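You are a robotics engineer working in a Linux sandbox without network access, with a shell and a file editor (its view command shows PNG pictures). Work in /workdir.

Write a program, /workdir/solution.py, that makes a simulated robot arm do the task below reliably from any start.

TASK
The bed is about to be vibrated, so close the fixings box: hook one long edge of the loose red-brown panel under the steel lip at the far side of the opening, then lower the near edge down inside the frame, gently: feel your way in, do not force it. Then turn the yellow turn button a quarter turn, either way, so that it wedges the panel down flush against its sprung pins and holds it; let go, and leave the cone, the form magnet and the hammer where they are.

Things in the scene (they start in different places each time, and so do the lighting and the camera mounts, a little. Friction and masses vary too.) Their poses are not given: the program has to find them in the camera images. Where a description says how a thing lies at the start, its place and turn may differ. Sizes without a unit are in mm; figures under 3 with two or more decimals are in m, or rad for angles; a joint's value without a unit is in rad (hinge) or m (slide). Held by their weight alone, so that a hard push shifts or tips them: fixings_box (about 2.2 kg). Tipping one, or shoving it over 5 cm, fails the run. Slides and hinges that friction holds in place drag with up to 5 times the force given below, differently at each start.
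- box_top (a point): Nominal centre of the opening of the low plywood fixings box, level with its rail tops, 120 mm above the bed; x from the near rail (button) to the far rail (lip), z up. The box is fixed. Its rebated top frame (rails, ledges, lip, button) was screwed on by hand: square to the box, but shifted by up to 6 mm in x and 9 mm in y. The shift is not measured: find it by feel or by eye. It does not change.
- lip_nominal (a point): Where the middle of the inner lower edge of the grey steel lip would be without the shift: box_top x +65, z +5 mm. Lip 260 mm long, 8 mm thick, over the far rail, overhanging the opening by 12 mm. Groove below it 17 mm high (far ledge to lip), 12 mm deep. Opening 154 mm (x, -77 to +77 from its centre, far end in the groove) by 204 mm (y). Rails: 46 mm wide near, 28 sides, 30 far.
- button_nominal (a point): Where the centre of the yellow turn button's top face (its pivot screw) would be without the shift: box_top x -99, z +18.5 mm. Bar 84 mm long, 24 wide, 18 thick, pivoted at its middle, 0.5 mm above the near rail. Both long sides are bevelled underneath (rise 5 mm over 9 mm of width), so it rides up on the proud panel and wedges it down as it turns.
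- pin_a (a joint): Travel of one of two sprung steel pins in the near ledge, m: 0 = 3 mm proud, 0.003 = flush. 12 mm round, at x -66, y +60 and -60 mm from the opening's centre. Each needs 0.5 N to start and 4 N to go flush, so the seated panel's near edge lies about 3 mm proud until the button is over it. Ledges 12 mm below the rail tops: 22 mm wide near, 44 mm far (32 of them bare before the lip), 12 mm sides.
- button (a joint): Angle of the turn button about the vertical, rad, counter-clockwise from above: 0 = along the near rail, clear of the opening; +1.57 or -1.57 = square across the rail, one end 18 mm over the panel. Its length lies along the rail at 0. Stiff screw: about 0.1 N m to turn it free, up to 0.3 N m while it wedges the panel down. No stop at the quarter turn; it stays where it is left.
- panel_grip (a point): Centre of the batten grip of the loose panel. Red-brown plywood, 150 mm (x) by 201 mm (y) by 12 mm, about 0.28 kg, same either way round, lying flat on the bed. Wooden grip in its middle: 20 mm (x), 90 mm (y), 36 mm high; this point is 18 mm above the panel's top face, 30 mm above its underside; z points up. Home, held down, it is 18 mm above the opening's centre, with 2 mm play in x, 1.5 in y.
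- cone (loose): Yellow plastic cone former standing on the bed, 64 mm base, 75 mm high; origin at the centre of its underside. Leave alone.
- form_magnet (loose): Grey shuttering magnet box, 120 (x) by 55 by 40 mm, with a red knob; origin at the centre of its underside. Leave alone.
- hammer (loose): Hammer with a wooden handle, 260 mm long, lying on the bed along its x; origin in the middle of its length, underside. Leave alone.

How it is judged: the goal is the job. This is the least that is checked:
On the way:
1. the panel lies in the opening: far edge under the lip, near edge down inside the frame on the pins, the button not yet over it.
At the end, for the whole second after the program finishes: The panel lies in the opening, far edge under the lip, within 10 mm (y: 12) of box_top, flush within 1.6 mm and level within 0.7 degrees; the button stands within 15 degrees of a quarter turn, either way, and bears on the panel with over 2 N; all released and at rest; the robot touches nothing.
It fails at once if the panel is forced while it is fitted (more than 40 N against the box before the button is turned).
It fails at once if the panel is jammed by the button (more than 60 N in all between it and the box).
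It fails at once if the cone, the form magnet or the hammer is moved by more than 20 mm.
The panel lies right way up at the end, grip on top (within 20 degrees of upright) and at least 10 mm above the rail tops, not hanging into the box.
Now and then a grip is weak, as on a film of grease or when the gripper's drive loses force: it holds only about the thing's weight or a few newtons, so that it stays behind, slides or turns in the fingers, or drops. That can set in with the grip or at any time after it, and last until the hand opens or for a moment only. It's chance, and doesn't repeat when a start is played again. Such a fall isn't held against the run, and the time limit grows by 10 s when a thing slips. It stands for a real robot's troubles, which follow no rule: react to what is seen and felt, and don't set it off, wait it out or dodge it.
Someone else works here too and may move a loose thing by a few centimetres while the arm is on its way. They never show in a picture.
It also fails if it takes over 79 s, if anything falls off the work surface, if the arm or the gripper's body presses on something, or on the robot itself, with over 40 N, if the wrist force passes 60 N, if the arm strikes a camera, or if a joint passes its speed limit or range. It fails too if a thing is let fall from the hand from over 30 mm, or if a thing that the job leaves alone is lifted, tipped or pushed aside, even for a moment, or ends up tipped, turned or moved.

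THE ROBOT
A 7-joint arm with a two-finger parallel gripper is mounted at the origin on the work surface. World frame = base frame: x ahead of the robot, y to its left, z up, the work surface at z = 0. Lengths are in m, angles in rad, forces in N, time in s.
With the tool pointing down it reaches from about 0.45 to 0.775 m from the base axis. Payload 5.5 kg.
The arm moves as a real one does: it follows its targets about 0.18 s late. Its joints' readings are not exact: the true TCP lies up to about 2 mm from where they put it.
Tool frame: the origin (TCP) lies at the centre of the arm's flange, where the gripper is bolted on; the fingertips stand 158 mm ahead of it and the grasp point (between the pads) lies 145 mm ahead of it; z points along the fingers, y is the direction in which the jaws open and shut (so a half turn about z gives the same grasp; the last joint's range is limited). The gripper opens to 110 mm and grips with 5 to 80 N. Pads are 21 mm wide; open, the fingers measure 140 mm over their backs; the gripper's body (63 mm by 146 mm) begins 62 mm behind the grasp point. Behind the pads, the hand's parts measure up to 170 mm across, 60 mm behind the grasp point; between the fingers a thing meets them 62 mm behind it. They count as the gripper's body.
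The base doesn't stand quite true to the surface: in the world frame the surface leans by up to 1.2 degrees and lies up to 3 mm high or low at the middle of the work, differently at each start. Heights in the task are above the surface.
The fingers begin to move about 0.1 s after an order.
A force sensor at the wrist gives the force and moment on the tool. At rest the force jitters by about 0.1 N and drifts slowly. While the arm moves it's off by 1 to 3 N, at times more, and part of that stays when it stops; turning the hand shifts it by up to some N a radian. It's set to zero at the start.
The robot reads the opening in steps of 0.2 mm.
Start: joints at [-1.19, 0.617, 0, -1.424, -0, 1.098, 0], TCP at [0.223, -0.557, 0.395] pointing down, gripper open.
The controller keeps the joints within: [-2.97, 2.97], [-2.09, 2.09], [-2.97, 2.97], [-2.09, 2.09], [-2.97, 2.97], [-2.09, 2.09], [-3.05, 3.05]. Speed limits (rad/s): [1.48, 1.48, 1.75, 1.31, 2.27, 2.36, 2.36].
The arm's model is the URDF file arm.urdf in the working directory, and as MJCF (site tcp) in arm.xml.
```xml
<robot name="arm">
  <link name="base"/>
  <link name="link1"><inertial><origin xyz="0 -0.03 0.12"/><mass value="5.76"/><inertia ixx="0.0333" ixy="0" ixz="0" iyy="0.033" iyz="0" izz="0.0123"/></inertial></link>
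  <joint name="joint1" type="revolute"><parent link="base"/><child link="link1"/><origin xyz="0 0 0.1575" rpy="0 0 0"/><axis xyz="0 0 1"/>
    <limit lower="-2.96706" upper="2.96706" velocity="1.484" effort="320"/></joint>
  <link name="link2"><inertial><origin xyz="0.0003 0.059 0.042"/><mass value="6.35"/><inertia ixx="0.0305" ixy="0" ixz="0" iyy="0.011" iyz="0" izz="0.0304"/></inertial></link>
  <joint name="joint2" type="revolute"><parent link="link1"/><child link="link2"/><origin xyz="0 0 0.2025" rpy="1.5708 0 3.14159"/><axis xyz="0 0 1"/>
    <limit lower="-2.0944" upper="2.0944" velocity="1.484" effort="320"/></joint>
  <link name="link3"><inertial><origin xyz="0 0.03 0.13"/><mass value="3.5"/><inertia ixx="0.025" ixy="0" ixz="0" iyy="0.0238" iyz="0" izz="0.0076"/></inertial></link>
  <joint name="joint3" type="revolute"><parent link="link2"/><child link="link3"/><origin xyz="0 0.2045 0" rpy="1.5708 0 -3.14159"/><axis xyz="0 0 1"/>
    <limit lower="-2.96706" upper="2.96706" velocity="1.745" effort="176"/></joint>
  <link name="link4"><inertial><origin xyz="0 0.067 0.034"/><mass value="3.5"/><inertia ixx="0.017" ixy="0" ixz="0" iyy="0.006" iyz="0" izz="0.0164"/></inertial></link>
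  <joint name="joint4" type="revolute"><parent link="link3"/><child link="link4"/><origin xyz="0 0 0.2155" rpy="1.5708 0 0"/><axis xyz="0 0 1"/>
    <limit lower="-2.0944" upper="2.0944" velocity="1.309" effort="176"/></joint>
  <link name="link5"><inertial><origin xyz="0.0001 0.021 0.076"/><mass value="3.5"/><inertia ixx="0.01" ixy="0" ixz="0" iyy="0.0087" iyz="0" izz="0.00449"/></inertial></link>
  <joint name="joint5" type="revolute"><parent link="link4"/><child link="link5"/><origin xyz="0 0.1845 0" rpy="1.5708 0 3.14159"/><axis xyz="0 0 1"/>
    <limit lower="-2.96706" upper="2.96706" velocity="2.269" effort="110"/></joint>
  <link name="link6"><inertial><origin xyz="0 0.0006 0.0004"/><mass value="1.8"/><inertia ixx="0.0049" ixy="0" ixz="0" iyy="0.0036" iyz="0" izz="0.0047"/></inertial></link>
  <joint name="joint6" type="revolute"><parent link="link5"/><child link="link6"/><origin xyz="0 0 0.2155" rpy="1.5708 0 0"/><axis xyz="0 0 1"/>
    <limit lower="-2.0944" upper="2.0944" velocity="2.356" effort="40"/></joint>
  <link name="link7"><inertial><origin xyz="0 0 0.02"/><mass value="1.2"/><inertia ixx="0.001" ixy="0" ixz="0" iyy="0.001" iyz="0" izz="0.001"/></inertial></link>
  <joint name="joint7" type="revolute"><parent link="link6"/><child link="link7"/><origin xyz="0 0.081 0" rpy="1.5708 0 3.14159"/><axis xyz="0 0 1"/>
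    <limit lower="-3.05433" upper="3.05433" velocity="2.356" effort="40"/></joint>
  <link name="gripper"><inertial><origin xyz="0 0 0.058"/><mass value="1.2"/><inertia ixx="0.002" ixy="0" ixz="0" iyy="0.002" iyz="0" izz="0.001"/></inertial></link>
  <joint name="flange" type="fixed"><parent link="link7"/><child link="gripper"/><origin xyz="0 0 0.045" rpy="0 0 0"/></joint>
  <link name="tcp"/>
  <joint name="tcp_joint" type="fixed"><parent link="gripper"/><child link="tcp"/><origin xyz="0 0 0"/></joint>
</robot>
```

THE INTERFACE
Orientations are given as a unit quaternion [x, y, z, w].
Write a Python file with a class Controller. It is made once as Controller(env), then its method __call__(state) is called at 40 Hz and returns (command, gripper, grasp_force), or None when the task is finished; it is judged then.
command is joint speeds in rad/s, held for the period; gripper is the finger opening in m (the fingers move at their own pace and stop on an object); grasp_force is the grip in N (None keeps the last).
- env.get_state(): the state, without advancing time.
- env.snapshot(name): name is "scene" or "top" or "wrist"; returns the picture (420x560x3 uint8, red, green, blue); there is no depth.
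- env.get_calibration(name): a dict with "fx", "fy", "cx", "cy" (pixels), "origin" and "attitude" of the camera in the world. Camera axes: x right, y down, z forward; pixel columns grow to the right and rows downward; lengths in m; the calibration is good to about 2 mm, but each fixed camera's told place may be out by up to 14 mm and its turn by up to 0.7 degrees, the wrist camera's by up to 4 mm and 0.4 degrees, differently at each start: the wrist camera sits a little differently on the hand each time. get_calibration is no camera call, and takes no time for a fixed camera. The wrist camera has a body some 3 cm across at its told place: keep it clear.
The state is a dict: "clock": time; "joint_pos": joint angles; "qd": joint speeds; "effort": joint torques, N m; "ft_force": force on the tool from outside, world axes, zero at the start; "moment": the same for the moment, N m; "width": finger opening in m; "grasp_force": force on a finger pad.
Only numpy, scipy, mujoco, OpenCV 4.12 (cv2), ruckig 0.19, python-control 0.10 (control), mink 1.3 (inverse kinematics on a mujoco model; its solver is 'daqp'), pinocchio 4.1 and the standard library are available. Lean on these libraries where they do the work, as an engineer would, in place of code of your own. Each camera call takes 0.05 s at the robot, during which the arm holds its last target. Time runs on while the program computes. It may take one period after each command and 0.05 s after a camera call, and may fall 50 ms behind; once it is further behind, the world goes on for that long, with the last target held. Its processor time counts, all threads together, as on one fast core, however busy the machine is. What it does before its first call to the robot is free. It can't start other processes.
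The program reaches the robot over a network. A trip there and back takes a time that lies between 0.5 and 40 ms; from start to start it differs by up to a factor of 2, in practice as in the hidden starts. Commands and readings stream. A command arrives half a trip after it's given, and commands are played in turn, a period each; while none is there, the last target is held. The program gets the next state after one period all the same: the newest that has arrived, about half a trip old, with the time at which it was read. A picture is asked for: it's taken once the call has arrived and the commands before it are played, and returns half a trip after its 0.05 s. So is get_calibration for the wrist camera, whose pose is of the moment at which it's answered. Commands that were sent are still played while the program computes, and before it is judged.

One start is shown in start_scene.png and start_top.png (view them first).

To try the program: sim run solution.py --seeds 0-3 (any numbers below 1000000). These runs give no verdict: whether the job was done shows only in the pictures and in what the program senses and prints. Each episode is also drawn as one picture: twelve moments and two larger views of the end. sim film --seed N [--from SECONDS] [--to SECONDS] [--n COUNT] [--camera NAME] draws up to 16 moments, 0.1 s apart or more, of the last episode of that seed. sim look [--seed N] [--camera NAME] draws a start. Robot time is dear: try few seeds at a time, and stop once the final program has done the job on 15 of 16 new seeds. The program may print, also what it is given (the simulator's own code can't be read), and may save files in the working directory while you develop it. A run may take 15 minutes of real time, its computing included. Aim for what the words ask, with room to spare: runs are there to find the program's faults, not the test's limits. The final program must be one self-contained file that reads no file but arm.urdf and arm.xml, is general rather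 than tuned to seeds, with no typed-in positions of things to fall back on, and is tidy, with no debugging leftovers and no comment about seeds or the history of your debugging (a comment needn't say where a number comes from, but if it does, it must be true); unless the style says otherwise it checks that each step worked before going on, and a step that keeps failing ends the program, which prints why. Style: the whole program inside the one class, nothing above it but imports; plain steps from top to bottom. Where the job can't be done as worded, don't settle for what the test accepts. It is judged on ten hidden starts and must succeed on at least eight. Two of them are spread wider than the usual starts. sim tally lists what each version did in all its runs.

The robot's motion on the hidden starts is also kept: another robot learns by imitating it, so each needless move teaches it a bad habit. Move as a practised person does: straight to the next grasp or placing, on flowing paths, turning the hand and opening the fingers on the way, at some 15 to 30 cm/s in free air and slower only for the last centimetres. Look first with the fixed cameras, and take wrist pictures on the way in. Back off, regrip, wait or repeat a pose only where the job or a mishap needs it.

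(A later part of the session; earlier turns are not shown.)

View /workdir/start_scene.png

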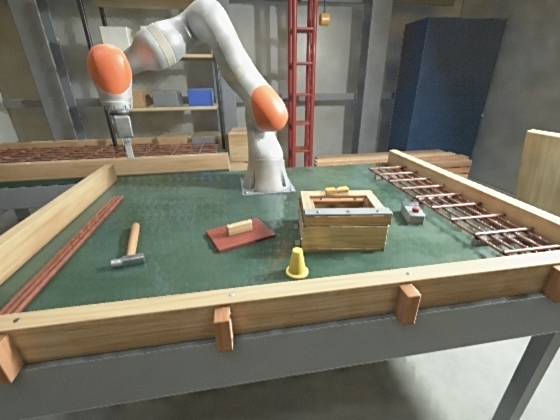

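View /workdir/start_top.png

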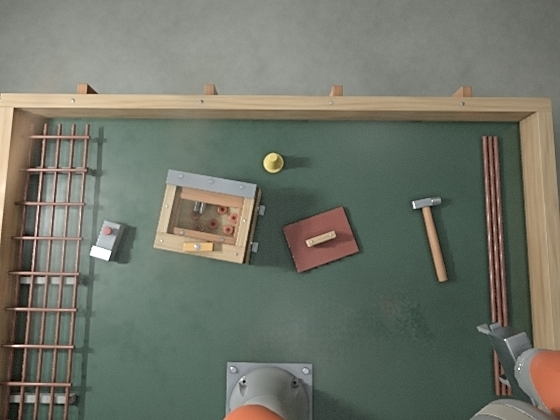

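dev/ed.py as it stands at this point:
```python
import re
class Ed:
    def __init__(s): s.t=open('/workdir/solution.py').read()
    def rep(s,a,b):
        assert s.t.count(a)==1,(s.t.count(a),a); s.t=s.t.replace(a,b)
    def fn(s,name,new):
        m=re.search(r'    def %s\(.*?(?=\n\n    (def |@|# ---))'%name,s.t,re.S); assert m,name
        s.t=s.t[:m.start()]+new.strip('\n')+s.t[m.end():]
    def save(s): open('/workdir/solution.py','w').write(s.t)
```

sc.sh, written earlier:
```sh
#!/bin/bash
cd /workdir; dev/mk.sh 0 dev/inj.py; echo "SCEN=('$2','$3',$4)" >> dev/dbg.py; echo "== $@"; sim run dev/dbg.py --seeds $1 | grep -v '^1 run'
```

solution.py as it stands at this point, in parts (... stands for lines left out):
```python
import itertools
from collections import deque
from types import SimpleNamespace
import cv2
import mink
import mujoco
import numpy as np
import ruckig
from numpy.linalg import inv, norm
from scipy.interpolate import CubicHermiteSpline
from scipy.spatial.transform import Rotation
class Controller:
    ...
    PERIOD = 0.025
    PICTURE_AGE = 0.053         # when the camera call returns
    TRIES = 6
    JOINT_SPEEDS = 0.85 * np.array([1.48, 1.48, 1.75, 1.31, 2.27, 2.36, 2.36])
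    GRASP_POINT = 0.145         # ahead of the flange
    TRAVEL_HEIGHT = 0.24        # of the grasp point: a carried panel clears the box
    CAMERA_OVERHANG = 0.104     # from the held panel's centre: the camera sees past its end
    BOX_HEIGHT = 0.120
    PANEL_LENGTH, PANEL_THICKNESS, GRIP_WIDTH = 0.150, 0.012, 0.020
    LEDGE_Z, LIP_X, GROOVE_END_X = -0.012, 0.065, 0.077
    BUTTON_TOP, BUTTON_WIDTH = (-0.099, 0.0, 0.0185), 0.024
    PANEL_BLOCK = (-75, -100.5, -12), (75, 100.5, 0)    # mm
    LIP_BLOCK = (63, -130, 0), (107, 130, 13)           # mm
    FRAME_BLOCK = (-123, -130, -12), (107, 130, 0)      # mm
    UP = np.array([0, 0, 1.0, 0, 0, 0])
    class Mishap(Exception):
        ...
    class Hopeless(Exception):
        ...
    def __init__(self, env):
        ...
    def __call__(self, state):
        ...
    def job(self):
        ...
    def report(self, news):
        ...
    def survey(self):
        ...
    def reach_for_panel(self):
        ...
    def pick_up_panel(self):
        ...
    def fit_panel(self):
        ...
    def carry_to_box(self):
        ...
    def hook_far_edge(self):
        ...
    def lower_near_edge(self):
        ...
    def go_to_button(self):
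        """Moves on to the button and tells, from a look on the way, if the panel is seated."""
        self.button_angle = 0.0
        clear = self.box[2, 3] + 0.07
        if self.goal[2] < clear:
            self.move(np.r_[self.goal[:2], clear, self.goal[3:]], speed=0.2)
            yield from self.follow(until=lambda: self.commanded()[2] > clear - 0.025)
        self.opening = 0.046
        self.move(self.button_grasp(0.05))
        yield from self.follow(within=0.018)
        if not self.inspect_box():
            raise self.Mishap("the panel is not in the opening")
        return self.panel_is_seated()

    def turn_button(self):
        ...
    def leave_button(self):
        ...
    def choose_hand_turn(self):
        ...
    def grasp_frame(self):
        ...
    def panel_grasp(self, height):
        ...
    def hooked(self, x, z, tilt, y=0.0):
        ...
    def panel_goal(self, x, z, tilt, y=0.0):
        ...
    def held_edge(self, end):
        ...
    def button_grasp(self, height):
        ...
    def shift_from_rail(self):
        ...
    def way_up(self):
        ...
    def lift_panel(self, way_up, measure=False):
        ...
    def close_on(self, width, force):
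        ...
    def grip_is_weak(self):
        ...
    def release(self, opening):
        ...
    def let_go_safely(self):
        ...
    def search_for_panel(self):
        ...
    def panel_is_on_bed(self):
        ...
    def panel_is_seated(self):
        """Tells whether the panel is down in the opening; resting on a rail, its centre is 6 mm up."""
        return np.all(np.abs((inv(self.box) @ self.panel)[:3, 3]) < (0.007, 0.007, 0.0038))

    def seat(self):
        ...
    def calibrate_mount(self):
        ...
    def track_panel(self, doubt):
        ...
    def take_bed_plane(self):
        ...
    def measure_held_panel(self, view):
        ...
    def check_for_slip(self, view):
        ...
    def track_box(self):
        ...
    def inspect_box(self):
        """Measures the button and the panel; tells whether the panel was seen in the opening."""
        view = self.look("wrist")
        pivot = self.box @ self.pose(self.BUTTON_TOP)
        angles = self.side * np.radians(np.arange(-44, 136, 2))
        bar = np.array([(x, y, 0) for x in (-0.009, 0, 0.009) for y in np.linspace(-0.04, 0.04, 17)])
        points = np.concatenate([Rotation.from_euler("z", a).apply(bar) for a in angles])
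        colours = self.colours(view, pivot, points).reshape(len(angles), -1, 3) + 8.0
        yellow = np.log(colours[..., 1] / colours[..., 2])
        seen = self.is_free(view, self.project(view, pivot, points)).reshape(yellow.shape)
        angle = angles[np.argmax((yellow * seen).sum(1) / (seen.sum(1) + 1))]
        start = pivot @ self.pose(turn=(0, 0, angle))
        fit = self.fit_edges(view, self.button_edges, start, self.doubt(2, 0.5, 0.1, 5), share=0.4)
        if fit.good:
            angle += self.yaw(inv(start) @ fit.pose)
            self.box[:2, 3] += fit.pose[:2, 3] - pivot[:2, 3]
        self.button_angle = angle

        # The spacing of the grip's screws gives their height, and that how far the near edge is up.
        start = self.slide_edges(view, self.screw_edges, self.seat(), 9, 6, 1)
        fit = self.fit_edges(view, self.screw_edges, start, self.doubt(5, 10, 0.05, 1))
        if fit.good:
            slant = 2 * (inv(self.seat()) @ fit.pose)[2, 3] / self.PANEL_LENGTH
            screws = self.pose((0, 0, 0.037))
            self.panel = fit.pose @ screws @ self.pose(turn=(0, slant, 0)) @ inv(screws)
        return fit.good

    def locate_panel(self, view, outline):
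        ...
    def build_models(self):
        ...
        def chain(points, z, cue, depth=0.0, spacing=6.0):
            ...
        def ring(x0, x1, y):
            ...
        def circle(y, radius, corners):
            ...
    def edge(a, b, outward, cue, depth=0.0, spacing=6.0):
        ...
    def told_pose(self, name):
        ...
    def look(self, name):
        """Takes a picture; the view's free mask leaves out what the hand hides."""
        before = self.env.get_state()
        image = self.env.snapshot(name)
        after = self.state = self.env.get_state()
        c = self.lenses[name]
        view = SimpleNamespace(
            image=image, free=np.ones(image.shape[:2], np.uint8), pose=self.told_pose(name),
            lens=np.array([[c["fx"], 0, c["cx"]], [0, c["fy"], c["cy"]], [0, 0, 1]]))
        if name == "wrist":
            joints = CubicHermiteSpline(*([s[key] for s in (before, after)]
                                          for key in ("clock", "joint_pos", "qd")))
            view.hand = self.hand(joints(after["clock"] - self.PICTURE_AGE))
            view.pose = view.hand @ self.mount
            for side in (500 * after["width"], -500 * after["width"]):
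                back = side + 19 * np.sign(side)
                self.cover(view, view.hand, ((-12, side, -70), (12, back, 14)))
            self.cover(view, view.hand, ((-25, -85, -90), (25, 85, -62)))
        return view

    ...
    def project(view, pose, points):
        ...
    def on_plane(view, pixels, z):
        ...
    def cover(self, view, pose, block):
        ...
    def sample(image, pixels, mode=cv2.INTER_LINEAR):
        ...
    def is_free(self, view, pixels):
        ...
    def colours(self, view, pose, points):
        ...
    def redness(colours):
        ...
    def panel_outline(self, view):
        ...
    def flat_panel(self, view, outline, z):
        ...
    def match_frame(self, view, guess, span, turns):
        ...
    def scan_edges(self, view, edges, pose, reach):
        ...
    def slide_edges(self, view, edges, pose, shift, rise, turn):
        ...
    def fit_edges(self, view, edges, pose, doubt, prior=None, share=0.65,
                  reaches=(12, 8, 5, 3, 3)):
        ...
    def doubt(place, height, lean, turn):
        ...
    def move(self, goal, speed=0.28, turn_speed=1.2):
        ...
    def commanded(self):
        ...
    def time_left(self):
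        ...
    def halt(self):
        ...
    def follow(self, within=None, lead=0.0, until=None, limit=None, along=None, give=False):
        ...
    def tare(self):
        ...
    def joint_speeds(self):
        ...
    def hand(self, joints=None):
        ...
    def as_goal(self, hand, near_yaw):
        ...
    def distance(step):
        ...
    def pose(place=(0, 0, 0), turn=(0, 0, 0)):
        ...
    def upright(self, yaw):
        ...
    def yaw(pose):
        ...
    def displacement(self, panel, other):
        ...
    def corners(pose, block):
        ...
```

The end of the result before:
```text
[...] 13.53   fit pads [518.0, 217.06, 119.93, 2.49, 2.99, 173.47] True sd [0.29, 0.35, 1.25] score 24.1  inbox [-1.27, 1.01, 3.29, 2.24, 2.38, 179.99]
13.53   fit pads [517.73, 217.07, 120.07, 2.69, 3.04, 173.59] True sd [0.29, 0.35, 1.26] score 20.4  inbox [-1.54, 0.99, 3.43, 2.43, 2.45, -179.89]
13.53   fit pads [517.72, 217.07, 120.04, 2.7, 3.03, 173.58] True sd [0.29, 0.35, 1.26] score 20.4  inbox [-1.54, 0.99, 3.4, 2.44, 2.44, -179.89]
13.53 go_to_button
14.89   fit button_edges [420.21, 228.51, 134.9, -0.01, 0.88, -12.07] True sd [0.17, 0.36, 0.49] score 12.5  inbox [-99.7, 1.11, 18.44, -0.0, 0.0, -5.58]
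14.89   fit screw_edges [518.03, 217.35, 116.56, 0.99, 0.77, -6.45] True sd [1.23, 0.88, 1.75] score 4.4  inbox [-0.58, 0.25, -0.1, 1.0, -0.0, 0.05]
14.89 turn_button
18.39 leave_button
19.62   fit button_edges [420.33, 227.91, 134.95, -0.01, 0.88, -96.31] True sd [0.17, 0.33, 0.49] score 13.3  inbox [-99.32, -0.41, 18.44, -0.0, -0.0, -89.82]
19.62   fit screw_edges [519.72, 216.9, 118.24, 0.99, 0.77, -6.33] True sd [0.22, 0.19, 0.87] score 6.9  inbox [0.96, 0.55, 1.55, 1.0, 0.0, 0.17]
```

```bash
cd /workdir; cat > dev/e13.py <<'E'
from ed import Ed
e=Ed()
e.rep("start, self.doubt(5, 10, 0.05, 1))","start, self.doubt(5, 10, 0.05, 1),\n                             prior=self.seat())")
e.rep("side + 19 * np.sign","side + 16 * np.sign")
e.rep("within=0.018)","within=0.014)")
e.rep("0.007, 0.0038)","0.007, 0.004)")
e.save()
E
(cd dev; python e13.py); for a in "30 dropx none 0.0635" "31 dropx none 0.0655"; do dev/sc.sh $a; python -c "
import pickle,glob,os
for e in pickle.load(open(max(glob.glob('data/r_*'),key=os.path.getmtime),'rb'))['ev'][12:]:
    if 'False' not in e and 'slip_m' not in e and 'frame_e' not in e: print(e[:170])" | awk '!(/fit pads/ && $1==p){print} {p=$1}'; done; python dev/plot.py $(ls -t data/r_* | head -1)
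```

View /workdir/m.png

```text
== 30 dropx none 0.0635
seed 30: ran (22.57 s, 0.39 s of it while the program computed)
  peaks (forces smoothed over 0.04 s; joint_speed as a share of its limit): {'wrist_N': 32.9, 'joint_speed': 0.5}
  printed:
    inject 10.4333
    10.6 s: the grip on the panel has given way
    16.3 s: the button is 92 degrees from square
    21.2 s: the box is closed
    data/r_9471.pkl box [500.68, 153.13, 117.3, -0.19, 0.6, 2.77] panel in box [0.83, -0.34, 0.17, 0.14, 0.0, -0.28] button -89.3
seed 30 drawn, picture: /workdir/pics/film_39_30.png
8.16 hook_far_edge
9.98   halt far [58.93, -11.35, 27.5] F [-1.36  0.08  4.32 -0.01  0.12  0.  ]
10.61 let_go_safely
10.98 search_for_panel
12.78   fit pads [497.89, 153.7, 124.91, 2.46, 2.07, 2.81] True sd [0.26, 0.34, 1.26] score 22.6  inbox [-2.89, 1.53, 7.64, 2.72, 1.35, 0.07]
12.78 go_to_button
14.14   fit button_edges [400.48, 148.48, 135.36, -0.19, 0.59, 4.38] True sd [0.19, 0.37, 0.49] score 10.4  inbox [-100.41, 0.91, 18.35, 0.0, -0.0, 1.61]
14.14   fit screw_edges [498.53, 152.53, 121.1, 0.81, 0.64, 2.67] True sd [0.99, 0.75, 1.5] score 5.2  inbox [-0.91, -0.54, 3.8, 1.0, -0.0, -0.09]
14.14 turn_button
15.12 leave_button
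16.28   fit button_edges [400.74, 148.5, 135.42, -0.19, 0.59, 5.21] True sd [0.19, 0.38, 0.49] score 10.3  inbox [-98.74, 0.0, 18.4, -0.0, -0.0, 2.44]
16.28   fit screw_edges [499.59, 153.05, 117.9, 0.81, 0.64, 3.06] True sd [1.1, 0.82, 1.52] score 4.5  inbox [-0.1, -0.04, 0.61, 1.0, 0.0, 0.3]
16.28 turn_button
19.98 leave_button
21.21   fit button_edges [401.74, 148.54, 135.4, -0.19, 0.59, -86.54] True sd [0.17, 0.43, 0.49] score 10.6  inbox [-98.59, 0.02, 18.38, -0.0, -0.0, -89.31]
21.21   fit screw_edges [500.97, 152.81, 117.48, 0.81, 0.64, 2.48] True sd [0.19, 0.19, 0.95] score 8.7  inbox [0.27, -0.34, 0.17, 1.0, -0.0, -0.28]
== 31 dropx none 0.0655
seed 31: ran (62.87 s, 0.64 s of it while the program computed)
  peaks (forces smoothed over 0.04 s; joint_speed as a share of its limit): {'wrist_N': 10.19, 'joint_speed': 0.5}; upsets: ['panel was moved 18 mm at 3.5 s']
  printed:
    11.1 s: the panel did not go in as expected
    13.9 s: the panel did not go in as expected
    inject 17.625
    17.8 s: the grip on the panel has given way
    21.4 s: the panel's near edge lies on the rail
    27.7 s: the panel has slipped in the fingers
    38.4 s: the panel has slipped in the fingers
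    61.4 s: the box is closed
    data/r_4072.pkl box [467.6, -232.33, 118.18, -1.17, 0.05, -0.67] panel in box [2.22, 0.33, 0.17, 0.16, -0.0, 0.05] button 87.7
seed 31 drawn, picture: /workdir/pics/film_40_31.png
9.82 hook_far_edge
11.09   halt far [58.95, -4.84, 34.0] F [-1.37 -0.09  4.71  0.35  0.09  0.06]
11.09 lift_panel
11.79 carry_to_box
12.81 hook_far_edge
13.91   halt far [58.97, -1.7, 37.12] F [-0.87  0.58  3.3  -0.08  0.07 -0.03]
13.91 lift_panel
14.61 carry_to_box
15.62 hook_far_edge
17.10   halt far [58.96, -8.39, 30.45] F [-0.91 -1.02  3.9   0.29  0.06  0.04]
17.82 let_go_safely
18.18 search_for_panel
19.98   fit pads [463.07, -232.9, 121.22, 4.61, -0.28, 179.74] True sd [0.32, 0.39, 1.51] score 22.5  inbox [-4.73, -0.52, 0.49, 5.79, -0.38, -179.58]
19.98 go_to_button
21.36   fit button_edges [369.36, -231.54, 137.24, -1.17, 0.17, -2.76] True sd [0.24, 0.36, 0.49] score 7.8  inbox [-98.09, -0.29, 18.42, 0.0, 0.0, -2.1]
21.36   fit screw_edges [465.92, -235.05, 126.73, -0.17, 0.15, -0.62] True sd [0.81, 0.74, 1.45] score 4.8  inbox [-2.64, -2.35, 5.95, 1.0, -0.0, 0.05]
21.36 reach_for_panel
21.98   fit pads [464.69, -232.95, 122.25, 2.64, 0.73, -0.75] True sd [0.23, 0.29, 1.02] score 12.5  inbox [-3.99, -0.26, 1.5, 3.81, 0.6, -0.07]
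22.61   fit pads [465.64, -233.34, 122.69, 2.69, 0.74, -1.31] True sd [0.3, 0.26, 1.2] score 8.6  inbox [-3.03, -0.64, 1.92, 3.85, 0.62, -0.63]
24.86 pick_up_panel
25.18 lift_panel
27.24   fit panel_edges [448.07, -233.82, 146.65, 12.87, -0.5, -0.81] True sd [1.3, 0.31, 0.63] score 8.1 held [20.46, 1.09, -16.79, -1.1, -0.02, -89.47] 
27.54 carry_to_box
27.73 let_go_safely
33.48 reach_for_panel
34.03   fit panel_edges [507.58, 229.48, 14.04, -1.08, 0.37, 60.84] True sd [0.26, 0.17, 0.38] score 12.2  
34.98 pick_up_panel
35.31 lift_panel
35.82   fit panel_edges [507.55, 229.3, 24.47, -0.87, 0.21, 60.76] True sd [1.28, 0.19, 0.59] score 12.8 held [21.06, -0.03, -18.19, -0.23, 0.07, -90.09] 
36.07 carry_to_box
38.37 let_go_safely
44.09 reach_for_panel
44.57   fit panel_edges [507.71, 229.67, 13.41, -1.04, 0.34, 60.72] True sd [0.26, 0.16, 0.38] score 13.0  
45.61 pick_up_panel
45.93 lift_panel
46.43   fit panel_edges [507.68, 229.53, 23.64, -0.87, 0.25, 60.6] True sd [1.28, 0.19, 0.58] score 12.3 held [21.12, -0.06, -17.57, -0.17, 0.03, -90.12] 
46.68 carry_to_box
49.79 hook_far_edge
51.69   halt far [58.95, -11.63, 27.2] F [-0.87 -0.31  2.27  0.11  0.03  0.01]
53.24   halt far [77.65, -11.35, 19.89] F [-3.16  0.01  0.95  0.05  0.61 -0.09]
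53.24 lower_near_edge
54.87   halt far [75.1, -11.77, -8.79] F [-1.08 -0.52  2.38  0.1   0.69  0.02]
55.09 go_to_button
56.55   fit button_edges [368.81, -230.27, 134.39, -1.16, 0.06, -2.81] True sd [0.22, 0.35, 0.49] score 9.1  inbox [-99.71, 1.07, 18.45, 0.0, 0.0, -2.14]
56.55   fit screw_edges [467.61, -233.43, 120.49, -0.17, 0.04, -0.55] True sd [0.82, 0.93, 1.47] score 4.9  inbox [-0.47, -1.98, 2.53, 1.0, -0.0, 0.12]
56.55 turn_button
60.20 leave_button
61.43   fit button_edges [368.25, -231.14, 134.52, -1.17, 0.06, 87.0] True sd [0.17, 0.38, 0.49] score 12.1  inbox [-99.05, -0.21, 18.36, -0.0, 0.0, 87.68]
61.43   fit screw_edges [469.28, -232.01, 118.39, -0.17, 0.04, -0.63] True sd [0.28, 0.2, 1.16] score 5.4  inbox [1.68, 0.33, 0.18, 1.0, -0.0, 0.05]
```

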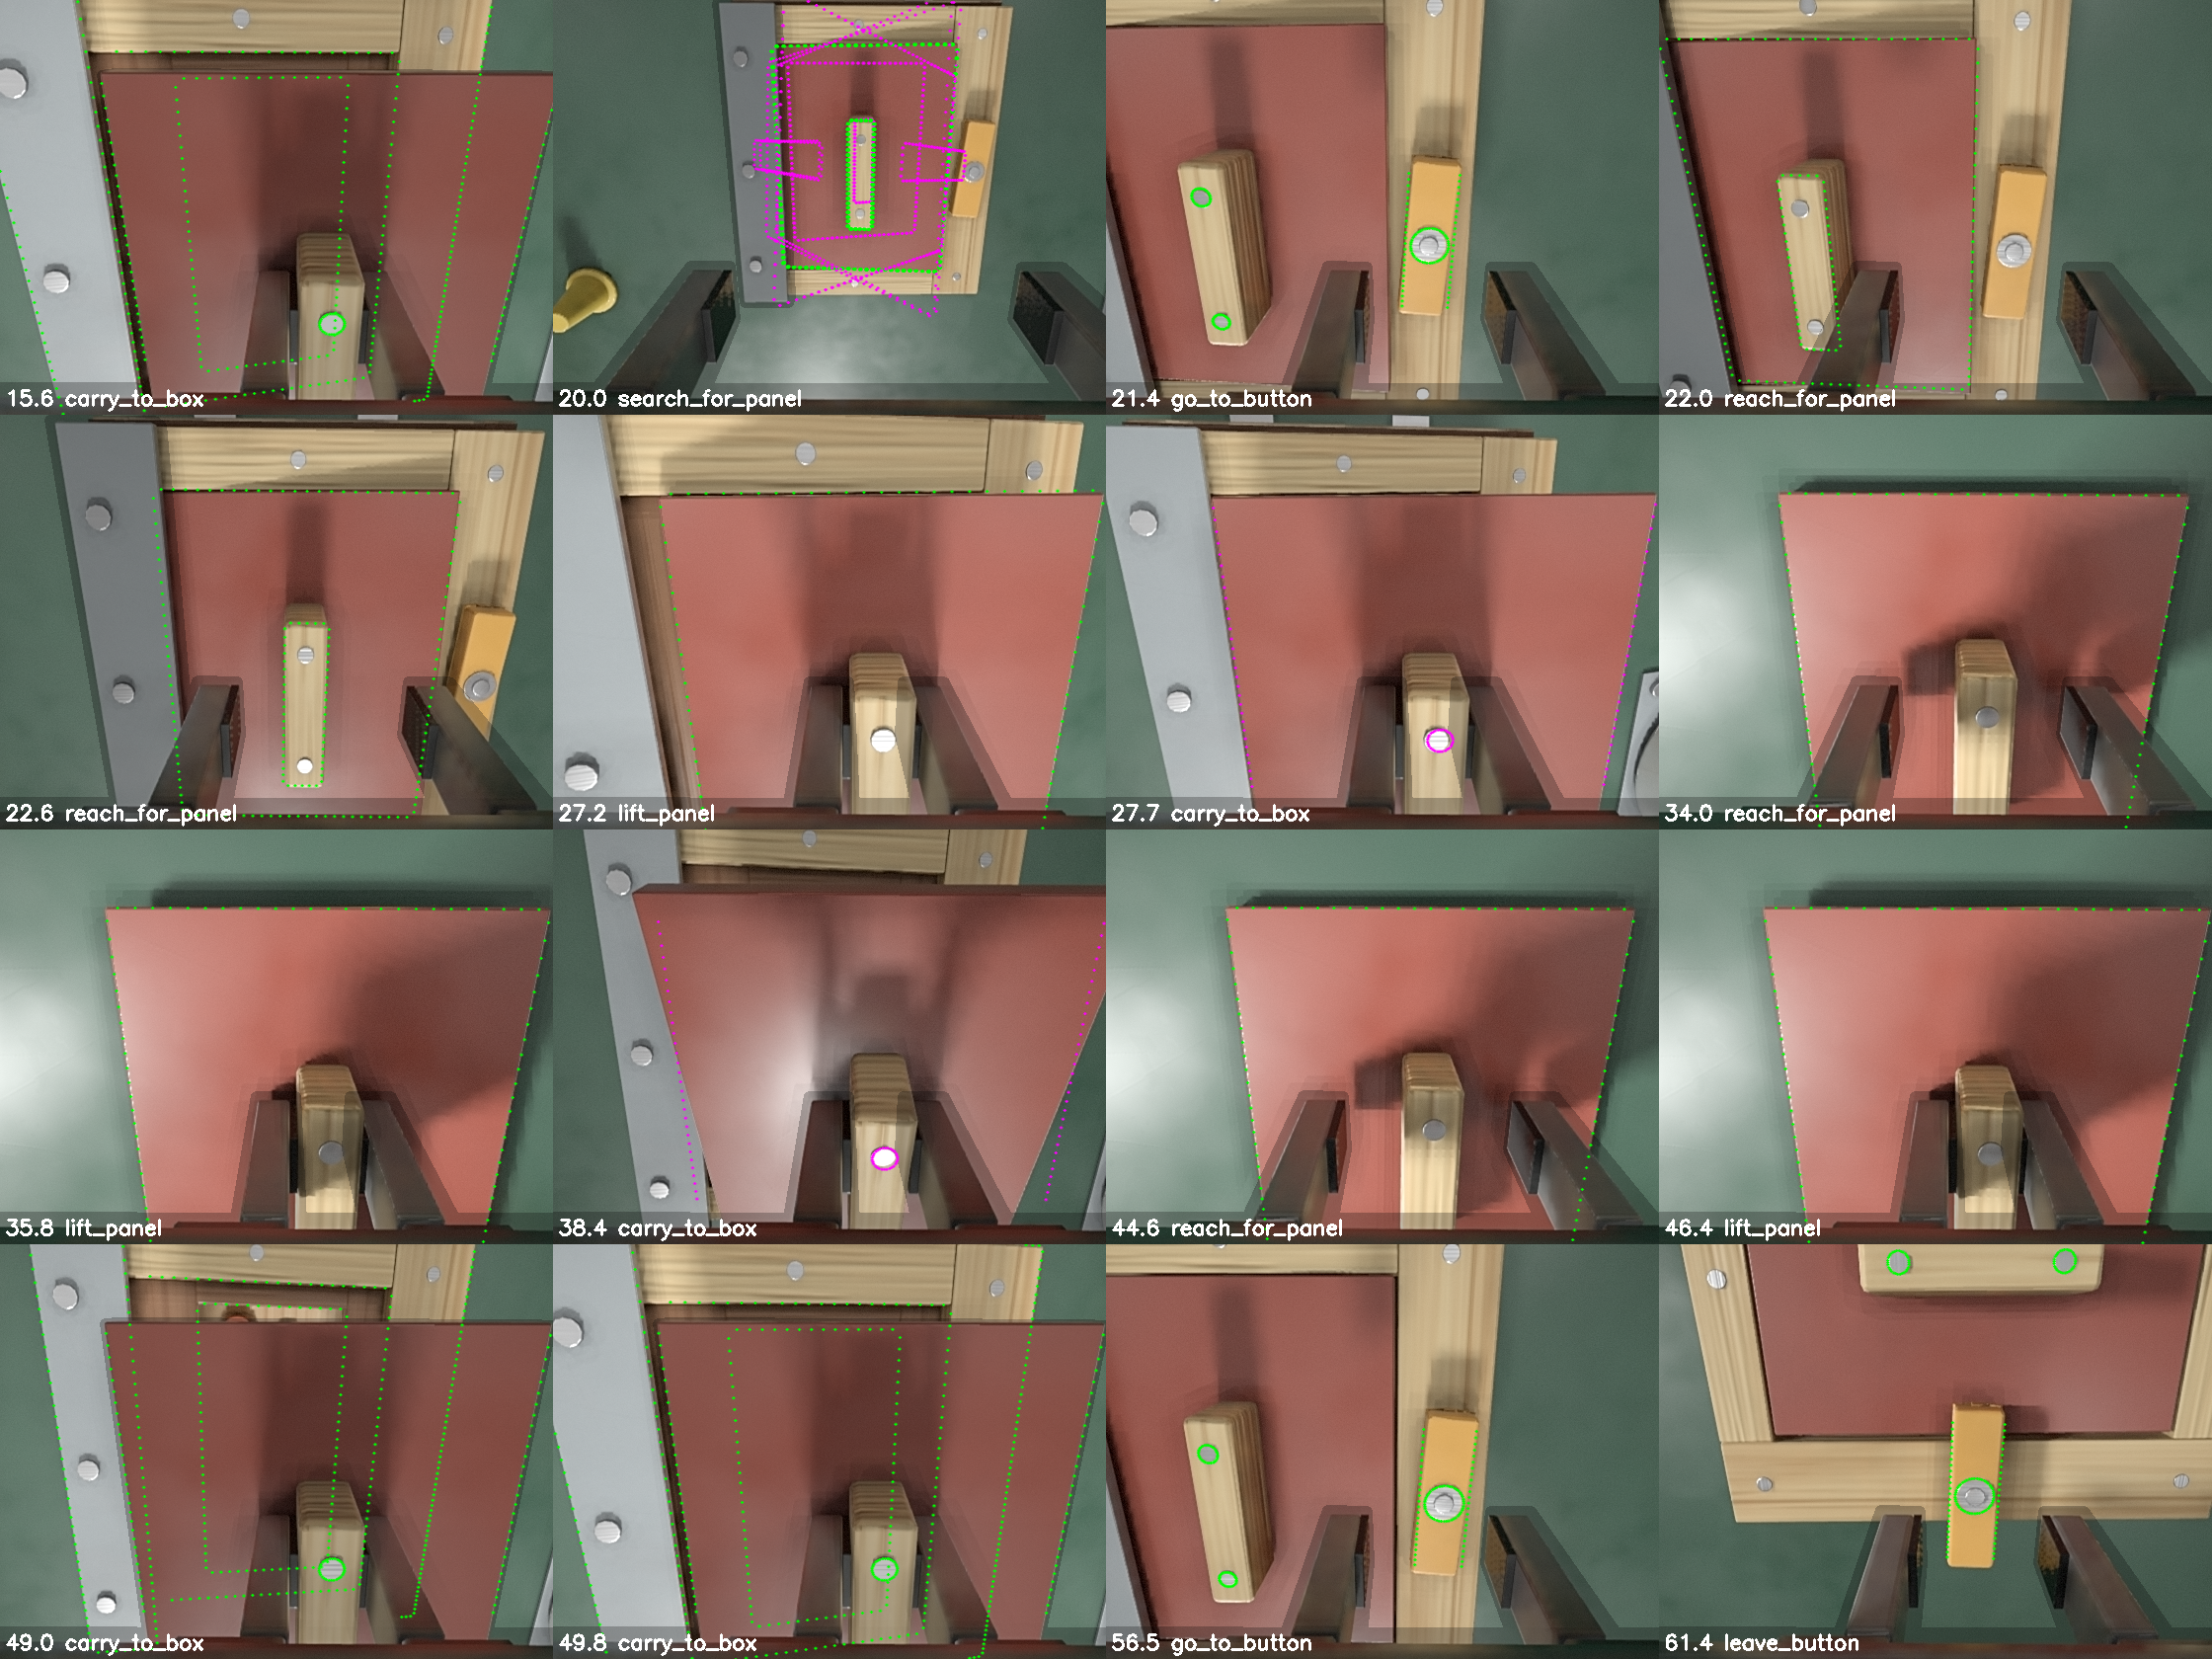

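```bash
cd /workdir; python -c "
import pickle
for e in pickle.load(open('data/r_4072.pkl','rb'))['ev'][:32]: print(e[:190])
print()
for e in pickle.load(open('data/r_4072.pkl','rb'))['ev'][-16:-8]: print(e[:190])"; python dev/plot.py data/r_4072.pkl 4 19 2>/dev/null
```

View /workdir/m.png

View /workdir/m2.png

```text
0.09   fit pads [-85.5, 5.05, -123.93, 0.0, -0.11, 0.1] True sd [0.47, 0.6, 0.45] score 17.0  
0.17 reach_for_panel
4.14   fit panel_edges [507.09, 228.62, 12.14, -1.11, 0.38, 61.1] True sd [0.35, 0.31, 0.73] score 23.1  
4.74   fit panel_edges [507.73, 229.16, 13.53, -1.11, 0.38, 61.02] True sd [0.32, 0.21, 0.56] score 12.8  
5.64 pick_up_panel
5.97 lift_panel
6.47   fit panel_edges [508.35, 228.65, 23.62, -0.88, 0.24, 60.88] True sd [1.29, 0.18, 0.59] score 12.5 held [20.34, -0.02, -17.69, -0.24, 0.04, -90.14] 
6.72 carry_to_box
8.99   fit slip_marks [461.63, -210.23, 220.97, 6.67, 0.35, 1.74] True sd [0.1, 0.31, 0.33] score 15.9 held [20.68, -0.02, -17.67, -0.27, 0.04, -90.14] 
8.99   fit frame_edges [468.49, -232.06, 117.36, -1.12, 0.3, -0.72] True sd [0.33, 0.28, 0.77] score 15.2  
9.82   fit slip_marks [447.24, -224.97, 182.12, 9.43, 0.14, -0.66] True sd [0.1, 0.31, 0.3] score 16.5 held [20.54, -0.1, -17.47, -0.28, 0.04, -90.14] 
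9.82   fit frame_edges [468.72, -232.34, 117.76, -1.1, 0.25, -0.55] True sd [0.26, 0.22, 0.61] score 16.4  
9.82 hook_far_edge
11.09   halt far [58.95, -4.84, 34.0] F [-1.37 -0.09  4.71  0.35  0.09  0.06]
11.09 lift_panel
11.79 carry_to_box
12.03   fit slip_marks [454.54, -232.72, 210.53, 13.89, 2.15, -0.62] True sd [0.12, 0.38, 0.42] score 10.8 held [19.72, 0.02, -18.77, 1.81, 0.03, -90.15] 
12.03   fit frame_edges [468.46, -232.34, 117.77, -1.08, 0.25, -0.79] True sd [0.34, 0.34, 0.83] score 10.3  
12.81   fit slip_marks [444.56, -228.11, 181.2, 9.56, 1.08, -0.8] True sd [0.12, 0.36, 0.37] score 12.0 held [19.27, 0.03, -19.09, 2.47, 0.02, -90.15] 
12.81   fit frame_edges [468.52, -232.26, 117.22, -1.13, 0.19, -0.67] True sd [0.26, 0.21, 0.6] score 15.4  
12.81 hook_far_edge
13.91   halt far [58.97, -1.7, 37.12] F [-0.87  0.58  3.3  -0.08  0.07 -0.03]
13.91 lift_panel
14.61 carry_to_box
14.84   fit slip_marks [454.35, -233.84, 211.85, 13.85, 0.76, -0.7] True sd [0.1, 0.35, 0.33] score 14.3 held [19.36, 0.13, -19.33, 2.56, 0.02, -90.15] 
14.84   fit frame_edges [468.42, -232.34, 117.76, -1.11, 0.2, -0.76] True sd [0.33, 0.23, 0.76] score 13.4  
15.62   fit slip_marks [444.55, -226.57, 181.22, 9.53, 0.7, -0.77] True sd [0.12, 0.36, 0.37] score 11.9 held [19.26, 0.03, -19.08, 2.47, 0.02, -90.15] 
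15.62   fit frame_edges [467.88, -232.45, 116.58, -1.17, 0.17, -0.67] True sd [0.26, 0.2, 0.73] score 12.1  
15.62 hook_far_edge
17.10   halt far [58.96, -8.39, 30.45] F [-0.91 -1.02  3.9   0.29  0.06  0.04]
17.82 let_go_safely
18.18 search_for_panel

48.98   fit slip_marks [445.44, -214.26, 215.74, 6.6, 0.08, 1.14] True sd [0.1, 0.31, 0.32] score 15.9 held [21.25, -0.05, -17.56, -0.17, 0.03, -90.12] 
48.98   fit frame_edges [468.43, -232.07, 117.54, -1.12, 0.1, -0.67] True sd [0.31, 0.27, 0.64] score 15.1  
49.79   fit slip_marks [444.6, -225.91, 180.74, 9.47, -0.13, -0.68] True sd [0.12, 0.33, 0.36] score 12.6 held [21.18, -0.12, -17.34, -0.29, 0.03, -90.12] 
49.79   fit frame_edges [468.44, -232.52, 117.38, -1.17, 0.05, -0.67] True sd [0.25, 0.21, 0.56] score 15.7  
49.79 hook_far_edge
51.69   halt far [58.95, -11.63, 27.2] F [-0.87 -0.31  2.27  0.11  0.03  0.01]
53.24   halt far [77.65, -11.35, 19.89] F [-3.16  0.01  0.95  0.05  0.61 -0.09]
53.24 lower_near_edge
```

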